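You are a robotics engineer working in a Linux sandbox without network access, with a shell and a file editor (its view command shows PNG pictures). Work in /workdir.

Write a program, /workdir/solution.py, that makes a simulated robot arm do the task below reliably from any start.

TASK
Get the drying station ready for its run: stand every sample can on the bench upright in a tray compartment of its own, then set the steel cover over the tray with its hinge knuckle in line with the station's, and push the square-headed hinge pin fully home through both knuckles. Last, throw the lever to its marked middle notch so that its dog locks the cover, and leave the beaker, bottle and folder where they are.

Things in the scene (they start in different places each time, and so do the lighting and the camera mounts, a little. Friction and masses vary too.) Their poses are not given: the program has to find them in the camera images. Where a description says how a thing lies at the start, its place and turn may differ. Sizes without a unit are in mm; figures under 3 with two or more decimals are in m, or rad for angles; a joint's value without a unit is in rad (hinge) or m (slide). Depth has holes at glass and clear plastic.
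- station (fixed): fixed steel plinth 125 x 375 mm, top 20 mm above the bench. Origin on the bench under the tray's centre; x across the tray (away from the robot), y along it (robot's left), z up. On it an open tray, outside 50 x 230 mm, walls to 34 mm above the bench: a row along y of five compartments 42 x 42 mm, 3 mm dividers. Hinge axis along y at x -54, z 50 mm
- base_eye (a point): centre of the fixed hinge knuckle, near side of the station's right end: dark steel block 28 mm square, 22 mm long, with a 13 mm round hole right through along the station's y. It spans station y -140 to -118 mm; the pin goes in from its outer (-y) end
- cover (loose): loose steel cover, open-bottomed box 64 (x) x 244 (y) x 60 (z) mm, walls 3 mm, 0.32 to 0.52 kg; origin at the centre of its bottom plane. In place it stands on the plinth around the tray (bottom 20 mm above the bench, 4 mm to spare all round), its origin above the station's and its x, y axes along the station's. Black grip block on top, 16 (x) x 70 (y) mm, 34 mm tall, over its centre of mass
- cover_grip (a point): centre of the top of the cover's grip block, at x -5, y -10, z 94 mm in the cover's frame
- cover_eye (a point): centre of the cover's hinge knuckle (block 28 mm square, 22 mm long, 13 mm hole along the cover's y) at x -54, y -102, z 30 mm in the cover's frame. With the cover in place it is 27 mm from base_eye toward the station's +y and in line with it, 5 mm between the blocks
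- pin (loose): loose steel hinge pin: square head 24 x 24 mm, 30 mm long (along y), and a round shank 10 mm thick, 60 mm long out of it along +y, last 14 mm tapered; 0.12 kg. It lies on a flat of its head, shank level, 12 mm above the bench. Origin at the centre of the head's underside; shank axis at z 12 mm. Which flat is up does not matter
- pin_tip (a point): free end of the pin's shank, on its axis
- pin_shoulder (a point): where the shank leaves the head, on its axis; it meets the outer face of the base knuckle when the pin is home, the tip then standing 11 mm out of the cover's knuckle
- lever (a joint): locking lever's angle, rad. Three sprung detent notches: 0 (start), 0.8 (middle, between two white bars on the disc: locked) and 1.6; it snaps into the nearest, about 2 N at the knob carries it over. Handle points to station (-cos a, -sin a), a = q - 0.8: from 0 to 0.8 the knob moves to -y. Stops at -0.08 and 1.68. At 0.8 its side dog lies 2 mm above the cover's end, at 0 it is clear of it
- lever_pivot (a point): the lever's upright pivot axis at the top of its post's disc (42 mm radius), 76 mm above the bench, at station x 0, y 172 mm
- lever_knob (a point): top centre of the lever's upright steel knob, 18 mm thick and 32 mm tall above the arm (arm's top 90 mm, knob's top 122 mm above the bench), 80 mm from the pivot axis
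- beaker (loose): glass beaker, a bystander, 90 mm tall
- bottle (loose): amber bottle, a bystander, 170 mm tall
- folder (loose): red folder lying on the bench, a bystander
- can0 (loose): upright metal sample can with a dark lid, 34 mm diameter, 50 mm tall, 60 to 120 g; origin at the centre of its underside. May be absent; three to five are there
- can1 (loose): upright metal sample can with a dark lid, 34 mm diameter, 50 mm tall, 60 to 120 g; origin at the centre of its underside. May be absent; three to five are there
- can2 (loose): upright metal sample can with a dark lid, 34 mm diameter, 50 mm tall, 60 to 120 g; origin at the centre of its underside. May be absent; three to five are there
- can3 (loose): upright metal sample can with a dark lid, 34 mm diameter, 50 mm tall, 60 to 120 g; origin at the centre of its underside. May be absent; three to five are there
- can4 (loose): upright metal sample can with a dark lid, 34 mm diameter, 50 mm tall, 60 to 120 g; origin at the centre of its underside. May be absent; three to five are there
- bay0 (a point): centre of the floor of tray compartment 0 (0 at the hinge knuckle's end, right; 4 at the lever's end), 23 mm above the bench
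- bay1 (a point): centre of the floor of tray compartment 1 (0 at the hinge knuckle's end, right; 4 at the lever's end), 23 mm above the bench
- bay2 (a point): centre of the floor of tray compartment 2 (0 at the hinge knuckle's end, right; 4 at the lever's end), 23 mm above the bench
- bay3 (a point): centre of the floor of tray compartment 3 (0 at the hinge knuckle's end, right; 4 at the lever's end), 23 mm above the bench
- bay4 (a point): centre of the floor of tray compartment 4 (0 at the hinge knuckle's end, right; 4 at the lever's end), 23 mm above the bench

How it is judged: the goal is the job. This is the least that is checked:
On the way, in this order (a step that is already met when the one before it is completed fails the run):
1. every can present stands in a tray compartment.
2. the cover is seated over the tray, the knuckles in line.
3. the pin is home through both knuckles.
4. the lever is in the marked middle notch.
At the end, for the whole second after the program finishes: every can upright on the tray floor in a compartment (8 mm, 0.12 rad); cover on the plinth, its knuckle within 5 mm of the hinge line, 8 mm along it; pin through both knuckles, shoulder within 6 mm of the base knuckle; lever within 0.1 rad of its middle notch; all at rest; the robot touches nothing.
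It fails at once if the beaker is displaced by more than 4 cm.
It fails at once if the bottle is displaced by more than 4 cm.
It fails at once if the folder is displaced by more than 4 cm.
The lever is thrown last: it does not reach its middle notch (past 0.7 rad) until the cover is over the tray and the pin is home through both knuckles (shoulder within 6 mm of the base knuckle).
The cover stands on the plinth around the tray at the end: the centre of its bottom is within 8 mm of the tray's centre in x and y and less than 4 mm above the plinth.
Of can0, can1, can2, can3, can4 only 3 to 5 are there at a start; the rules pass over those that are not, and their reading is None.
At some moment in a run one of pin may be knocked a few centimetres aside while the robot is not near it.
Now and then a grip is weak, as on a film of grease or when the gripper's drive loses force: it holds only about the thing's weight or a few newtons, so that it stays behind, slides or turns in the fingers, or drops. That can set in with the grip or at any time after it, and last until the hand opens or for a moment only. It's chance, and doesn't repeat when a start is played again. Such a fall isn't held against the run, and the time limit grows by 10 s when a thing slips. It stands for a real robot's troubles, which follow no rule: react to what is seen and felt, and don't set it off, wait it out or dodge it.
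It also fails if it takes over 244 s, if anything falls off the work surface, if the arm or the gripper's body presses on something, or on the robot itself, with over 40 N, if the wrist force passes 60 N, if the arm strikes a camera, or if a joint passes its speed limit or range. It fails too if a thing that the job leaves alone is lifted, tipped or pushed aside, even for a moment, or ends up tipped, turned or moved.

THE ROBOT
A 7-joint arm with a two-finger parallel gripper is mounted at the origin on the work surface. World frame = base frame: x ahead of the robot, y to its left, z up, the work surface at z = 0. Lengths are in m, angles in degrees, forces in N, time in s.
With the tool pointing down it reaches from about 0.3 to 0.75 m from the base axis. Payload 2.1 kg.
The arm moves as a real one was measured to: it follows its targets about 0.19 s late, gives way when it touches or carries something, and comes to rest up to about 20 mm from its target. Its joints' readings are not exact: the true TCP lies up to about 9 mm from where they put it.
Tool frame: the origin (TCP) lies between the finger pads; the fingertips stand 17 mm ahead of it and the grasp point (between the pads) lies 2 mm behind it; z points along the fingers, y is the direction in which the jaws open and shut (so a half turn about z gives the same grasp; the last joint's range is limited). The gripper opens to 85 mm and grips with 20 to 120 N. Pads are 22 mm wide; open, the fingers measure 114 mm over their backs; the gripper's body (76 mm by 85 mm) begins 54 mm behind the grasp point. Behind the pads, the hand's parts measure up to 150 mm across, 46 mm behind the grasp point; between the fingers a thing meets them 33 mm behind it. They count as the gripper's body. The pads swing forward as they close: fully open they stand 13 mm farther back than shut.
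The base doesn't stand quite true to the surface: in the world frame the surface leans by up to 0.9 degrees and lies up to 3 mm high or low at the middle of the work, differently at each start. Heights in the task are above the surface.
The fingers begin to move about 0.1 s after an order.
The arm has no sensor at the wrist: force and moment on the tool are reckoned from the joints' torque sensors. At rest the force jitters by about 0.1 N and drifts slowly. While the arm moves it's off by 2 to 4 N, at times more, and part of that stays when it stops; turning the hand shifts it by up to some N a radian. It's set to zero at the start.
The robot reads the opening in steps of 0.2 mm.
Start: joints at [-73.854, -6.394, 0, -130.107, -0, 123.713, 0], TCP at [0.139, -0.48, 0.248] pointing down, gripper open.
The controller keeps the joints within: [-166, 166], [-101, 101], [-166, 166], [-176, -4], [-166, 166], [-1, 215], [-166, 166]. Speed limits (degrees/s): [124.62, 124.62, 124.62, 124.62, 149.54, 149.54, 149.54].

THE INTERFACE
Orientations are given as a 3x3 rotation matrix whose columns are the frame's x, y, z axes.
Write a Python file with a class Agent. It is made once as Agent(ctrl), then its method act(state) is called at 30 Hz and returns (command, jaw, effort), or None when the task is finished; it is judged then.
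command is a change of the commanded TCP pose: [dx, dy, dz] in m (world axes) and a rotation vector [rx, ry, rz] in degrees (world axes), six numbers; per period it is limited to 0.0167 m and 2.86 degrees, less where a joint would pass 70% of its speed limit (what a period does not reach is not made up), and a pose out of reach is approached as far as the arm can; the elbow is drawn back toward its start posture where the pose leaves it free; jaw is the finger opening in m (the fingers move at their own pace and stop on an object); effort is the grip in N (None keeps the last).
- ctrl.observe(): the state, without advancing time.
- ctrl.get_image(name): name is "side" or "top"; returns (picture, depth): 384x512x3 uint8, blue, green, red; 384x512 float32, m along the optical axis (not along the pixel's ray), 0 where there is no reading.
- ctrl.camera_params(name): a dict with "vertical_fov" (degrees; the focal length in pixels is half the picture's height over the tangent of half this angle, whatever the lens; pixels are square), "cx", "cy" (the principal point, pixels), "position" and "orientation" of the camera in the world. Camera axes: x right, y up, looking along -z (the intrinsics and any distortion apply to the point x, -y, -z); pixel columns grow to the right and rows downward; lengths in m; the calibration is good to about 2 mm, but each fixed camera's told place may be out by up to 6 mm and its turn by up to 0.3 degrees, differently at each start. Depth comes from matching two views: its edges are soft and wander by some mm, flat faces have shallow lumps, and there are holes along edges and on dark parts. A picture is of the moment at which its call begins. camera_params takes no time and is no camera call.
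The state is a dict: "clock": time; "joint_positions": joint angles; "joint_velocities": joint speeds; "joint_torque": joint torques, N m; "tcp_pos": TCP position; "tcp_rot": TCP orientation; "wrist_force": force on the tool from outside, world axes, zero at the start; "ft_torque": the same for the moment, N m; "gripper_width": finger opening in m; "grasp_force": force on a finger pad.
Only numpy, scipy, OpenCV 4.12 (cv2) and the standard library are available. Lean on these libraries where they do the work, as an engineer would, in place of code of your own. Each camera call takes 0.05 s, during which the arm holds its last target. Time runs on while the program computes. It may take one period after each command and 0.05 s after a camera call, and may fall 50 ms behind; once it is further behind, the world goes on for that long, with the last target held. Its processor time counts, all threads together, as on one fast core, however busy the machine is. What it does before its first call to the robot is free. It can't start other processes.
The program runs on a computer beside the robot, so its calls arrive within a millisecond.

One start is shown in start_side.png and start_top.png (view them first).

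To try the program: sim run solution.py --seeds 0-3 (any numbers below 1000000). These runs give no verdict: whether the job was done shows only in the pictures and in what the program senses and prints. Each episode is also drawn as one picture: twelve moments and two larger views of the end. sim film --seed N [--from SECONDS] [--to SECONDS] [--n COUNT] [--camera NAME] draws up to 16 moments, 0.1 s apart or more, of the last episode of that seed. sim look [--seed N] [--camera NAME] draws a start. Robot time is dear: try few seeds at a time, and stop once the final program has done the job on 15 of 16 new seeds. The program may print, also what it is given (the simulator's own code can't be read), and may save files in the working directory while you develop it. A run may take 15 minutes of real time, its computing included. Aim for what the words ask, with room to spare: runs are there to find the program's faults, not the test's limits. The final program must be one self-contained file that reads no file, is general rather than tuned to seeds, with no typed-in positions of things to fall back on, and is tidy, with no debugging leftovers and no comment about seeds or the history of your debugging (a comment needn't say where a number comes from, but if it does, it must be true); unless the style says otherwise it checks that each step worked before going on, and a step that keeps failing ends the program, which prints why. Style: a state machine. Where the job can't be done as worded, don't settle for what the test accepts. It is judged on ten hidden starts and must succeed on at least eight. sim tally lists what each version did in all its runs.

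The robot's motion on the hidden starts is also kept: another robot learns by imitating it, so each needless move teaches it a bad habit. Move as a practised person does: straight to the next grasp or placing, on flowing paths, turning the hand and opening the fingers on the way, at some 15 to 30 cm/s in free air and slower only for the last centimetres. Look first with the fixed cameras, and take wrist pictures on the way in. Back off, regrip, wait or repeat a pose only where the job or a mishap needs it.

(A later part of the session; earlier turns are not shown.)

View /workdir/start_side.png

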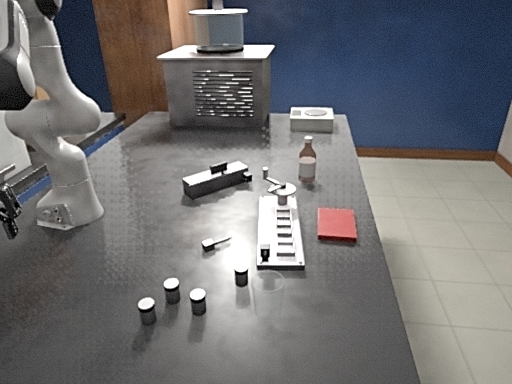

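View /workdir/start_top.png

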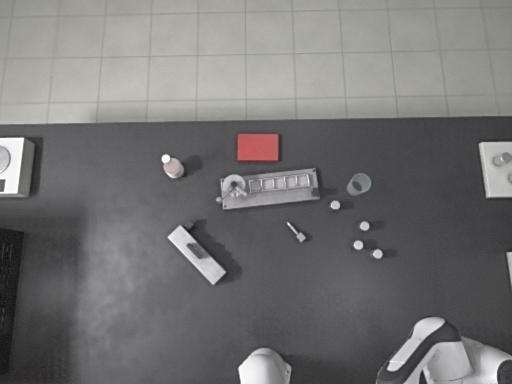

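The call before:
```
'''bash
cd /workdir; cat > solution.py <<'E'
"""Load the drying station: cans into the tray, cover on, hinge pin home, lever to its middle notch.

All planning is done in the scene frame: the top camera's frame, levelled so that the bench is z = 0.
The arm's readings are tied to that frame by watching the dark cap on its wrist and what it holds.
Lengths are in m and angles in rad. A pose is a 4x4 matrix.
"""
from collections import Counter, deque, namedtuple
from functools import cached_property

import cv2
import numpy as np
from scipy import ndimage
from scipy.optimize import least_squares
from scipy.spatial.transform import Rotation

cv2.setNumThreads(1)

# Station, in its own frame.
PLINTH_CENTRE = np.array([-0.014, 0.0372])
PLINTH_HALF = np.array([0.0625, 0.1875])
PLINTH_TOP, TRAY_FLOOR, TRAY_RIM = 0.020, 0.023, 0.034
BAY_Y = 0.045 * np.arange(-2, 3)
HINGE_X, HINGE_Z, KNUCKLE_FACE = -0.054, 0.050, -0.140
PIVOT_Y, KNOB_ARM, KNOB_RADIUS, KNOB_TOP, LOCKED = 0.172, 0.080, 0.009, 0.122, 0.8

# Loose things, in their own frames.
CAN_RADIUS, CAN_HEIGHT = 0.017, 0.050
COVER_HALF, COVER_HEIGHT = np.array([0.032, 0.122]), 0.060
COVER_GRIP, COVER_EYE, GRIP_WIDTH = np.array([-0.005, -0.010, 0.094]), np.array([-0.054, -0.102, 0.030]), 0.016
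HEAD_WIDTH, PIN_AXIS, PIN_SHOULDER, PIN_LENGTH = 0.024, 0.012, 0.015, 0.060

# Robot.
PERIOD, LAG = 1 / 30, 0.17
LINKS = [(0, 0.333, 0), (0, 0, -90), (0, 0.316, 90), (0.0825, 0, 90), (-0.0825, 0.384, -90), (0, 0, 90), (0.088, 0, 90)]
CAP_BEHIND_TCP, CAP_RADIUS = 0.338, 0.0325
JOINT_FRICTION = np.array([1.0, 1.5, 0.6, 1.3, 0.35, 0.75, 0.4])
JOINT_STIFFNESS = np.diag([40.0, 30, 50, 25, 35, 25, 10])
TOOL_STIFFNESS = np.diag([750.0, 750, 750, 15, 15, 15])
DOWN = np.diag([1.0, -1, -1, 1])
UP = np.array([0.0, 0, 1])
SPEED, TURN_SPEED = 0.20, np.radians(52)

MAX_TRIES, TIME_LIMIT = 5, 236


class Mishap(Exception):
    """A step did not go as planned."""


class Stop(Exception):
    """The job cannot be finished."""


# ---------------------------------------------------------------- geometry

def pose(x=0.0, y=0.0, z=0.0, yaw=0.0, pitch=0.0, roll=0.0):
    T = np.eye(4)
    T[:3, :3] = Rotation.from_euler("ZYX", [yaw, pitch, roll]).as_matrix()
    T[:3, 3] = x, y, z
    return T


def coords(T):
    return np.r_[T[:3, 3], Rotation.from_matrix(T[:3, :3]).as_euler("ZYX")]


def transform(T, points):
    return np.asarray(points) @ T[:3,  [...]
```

View /tmp/a.png

```text
0.0 s, survey: the cover, the pin or some cans are not to be seen
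0 0.61 [629.9 -20.   -8.5] [362.9 409.7 166.1] None 5 [array([0.672, 0.335, 0.036], dtype=float32), array([ 0.677, -0.412,  0.039])]
1 0.58 [680.7  60.    7.8] [382.4 439.5 149.7] [533.5  -9.5 -28.5] 4 [array([0.701, 0.353, 0.036], dtype=float32), array([ 0.646, -0.423,  0.039])]
2 0.64 [ 695.8 -117.8   -7. ] [512.  354.8 123. ] [486.4  29.8   8.3] 4 [array([0.708, 0.341, 0.036], dtype=float32), array([ 0.681, -0.441,  0.038])]
3 0.62 [631.5  -9.1   1.4] [417.4 248.  141. ] [475.2  31.6  -2.4] 4 [array([0.695, 0.291, 0.036], dtype=float32), array([ 0.67 , -0.421,  0.038])]
0.0 s, survey: the cover, the pin or some cans are not to be seen
4 1.24 [525.2 -11.   -7.5] [397.6 439.5 158.6] None 20 [array([0.672, 0.302, 0.036], dtype=float32), array([ 0.691, -0.381,  0.039])]
5 0.73 [644.3   9.7  -4. ] [372.1 424.5 129.7] [440.3  78.   11.9] 5 [array([0.711, 0.35 , 0.036], dtype=float32), array([ 0.684, -0.414,  0.038])]
6 0.68 [656.8  -2.5  -1.9] [535.5 248.3 151.4] [508.1  14.1 -34.1] 5 [array([0.729, 0.361, 0.036], dtype=float32), array([ 0.701, -0.44 ,  0.042])]
7 0.61 [667.3 -63.   -4.6] [456.  341.1 156.5] [ 492.3 -134.5  -39.5] 4 [array([0.655, 0.292, 0.036], dtype=float32), array([ 0.65 , -0.433,  0.038])]
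0.0 s, survey: the cover, the pin or some cans are not to be seen
8 0.96 [ 615.2 -121.1    4.8] [364.4 283.9 150.7] None 17 [array([0.691, 0.291, 0.036], dtype=float32), array([ 0.677, -0.435,  0.038])]
9 0.6 [664.4   7.8   4.6] [368.5 276.  143. ] [466.1  27.9 -43.3] 4 [array([0.741, 0.332, 0.036], dtype=float32), array([ 0.669, -0.451,  0.038])]
10 0.57 [577.8 -50.3  -6.2] [384.  282.6 142.5] [445.4 119.5  18.5] 5 [array([0.693, 0.352, 0.036], dtype=float32), array([ 0.62 , -0.432,  0.04 ])]
11 0.45 [590.1 -99.   -8. ] [414.1 384.1 174.1] [ 430.9 -111.6    5.6] 4 [array([0.688, 0.308, 0.036], dtype=float32), array([ 0.657, -0.424,  0.038])]
```

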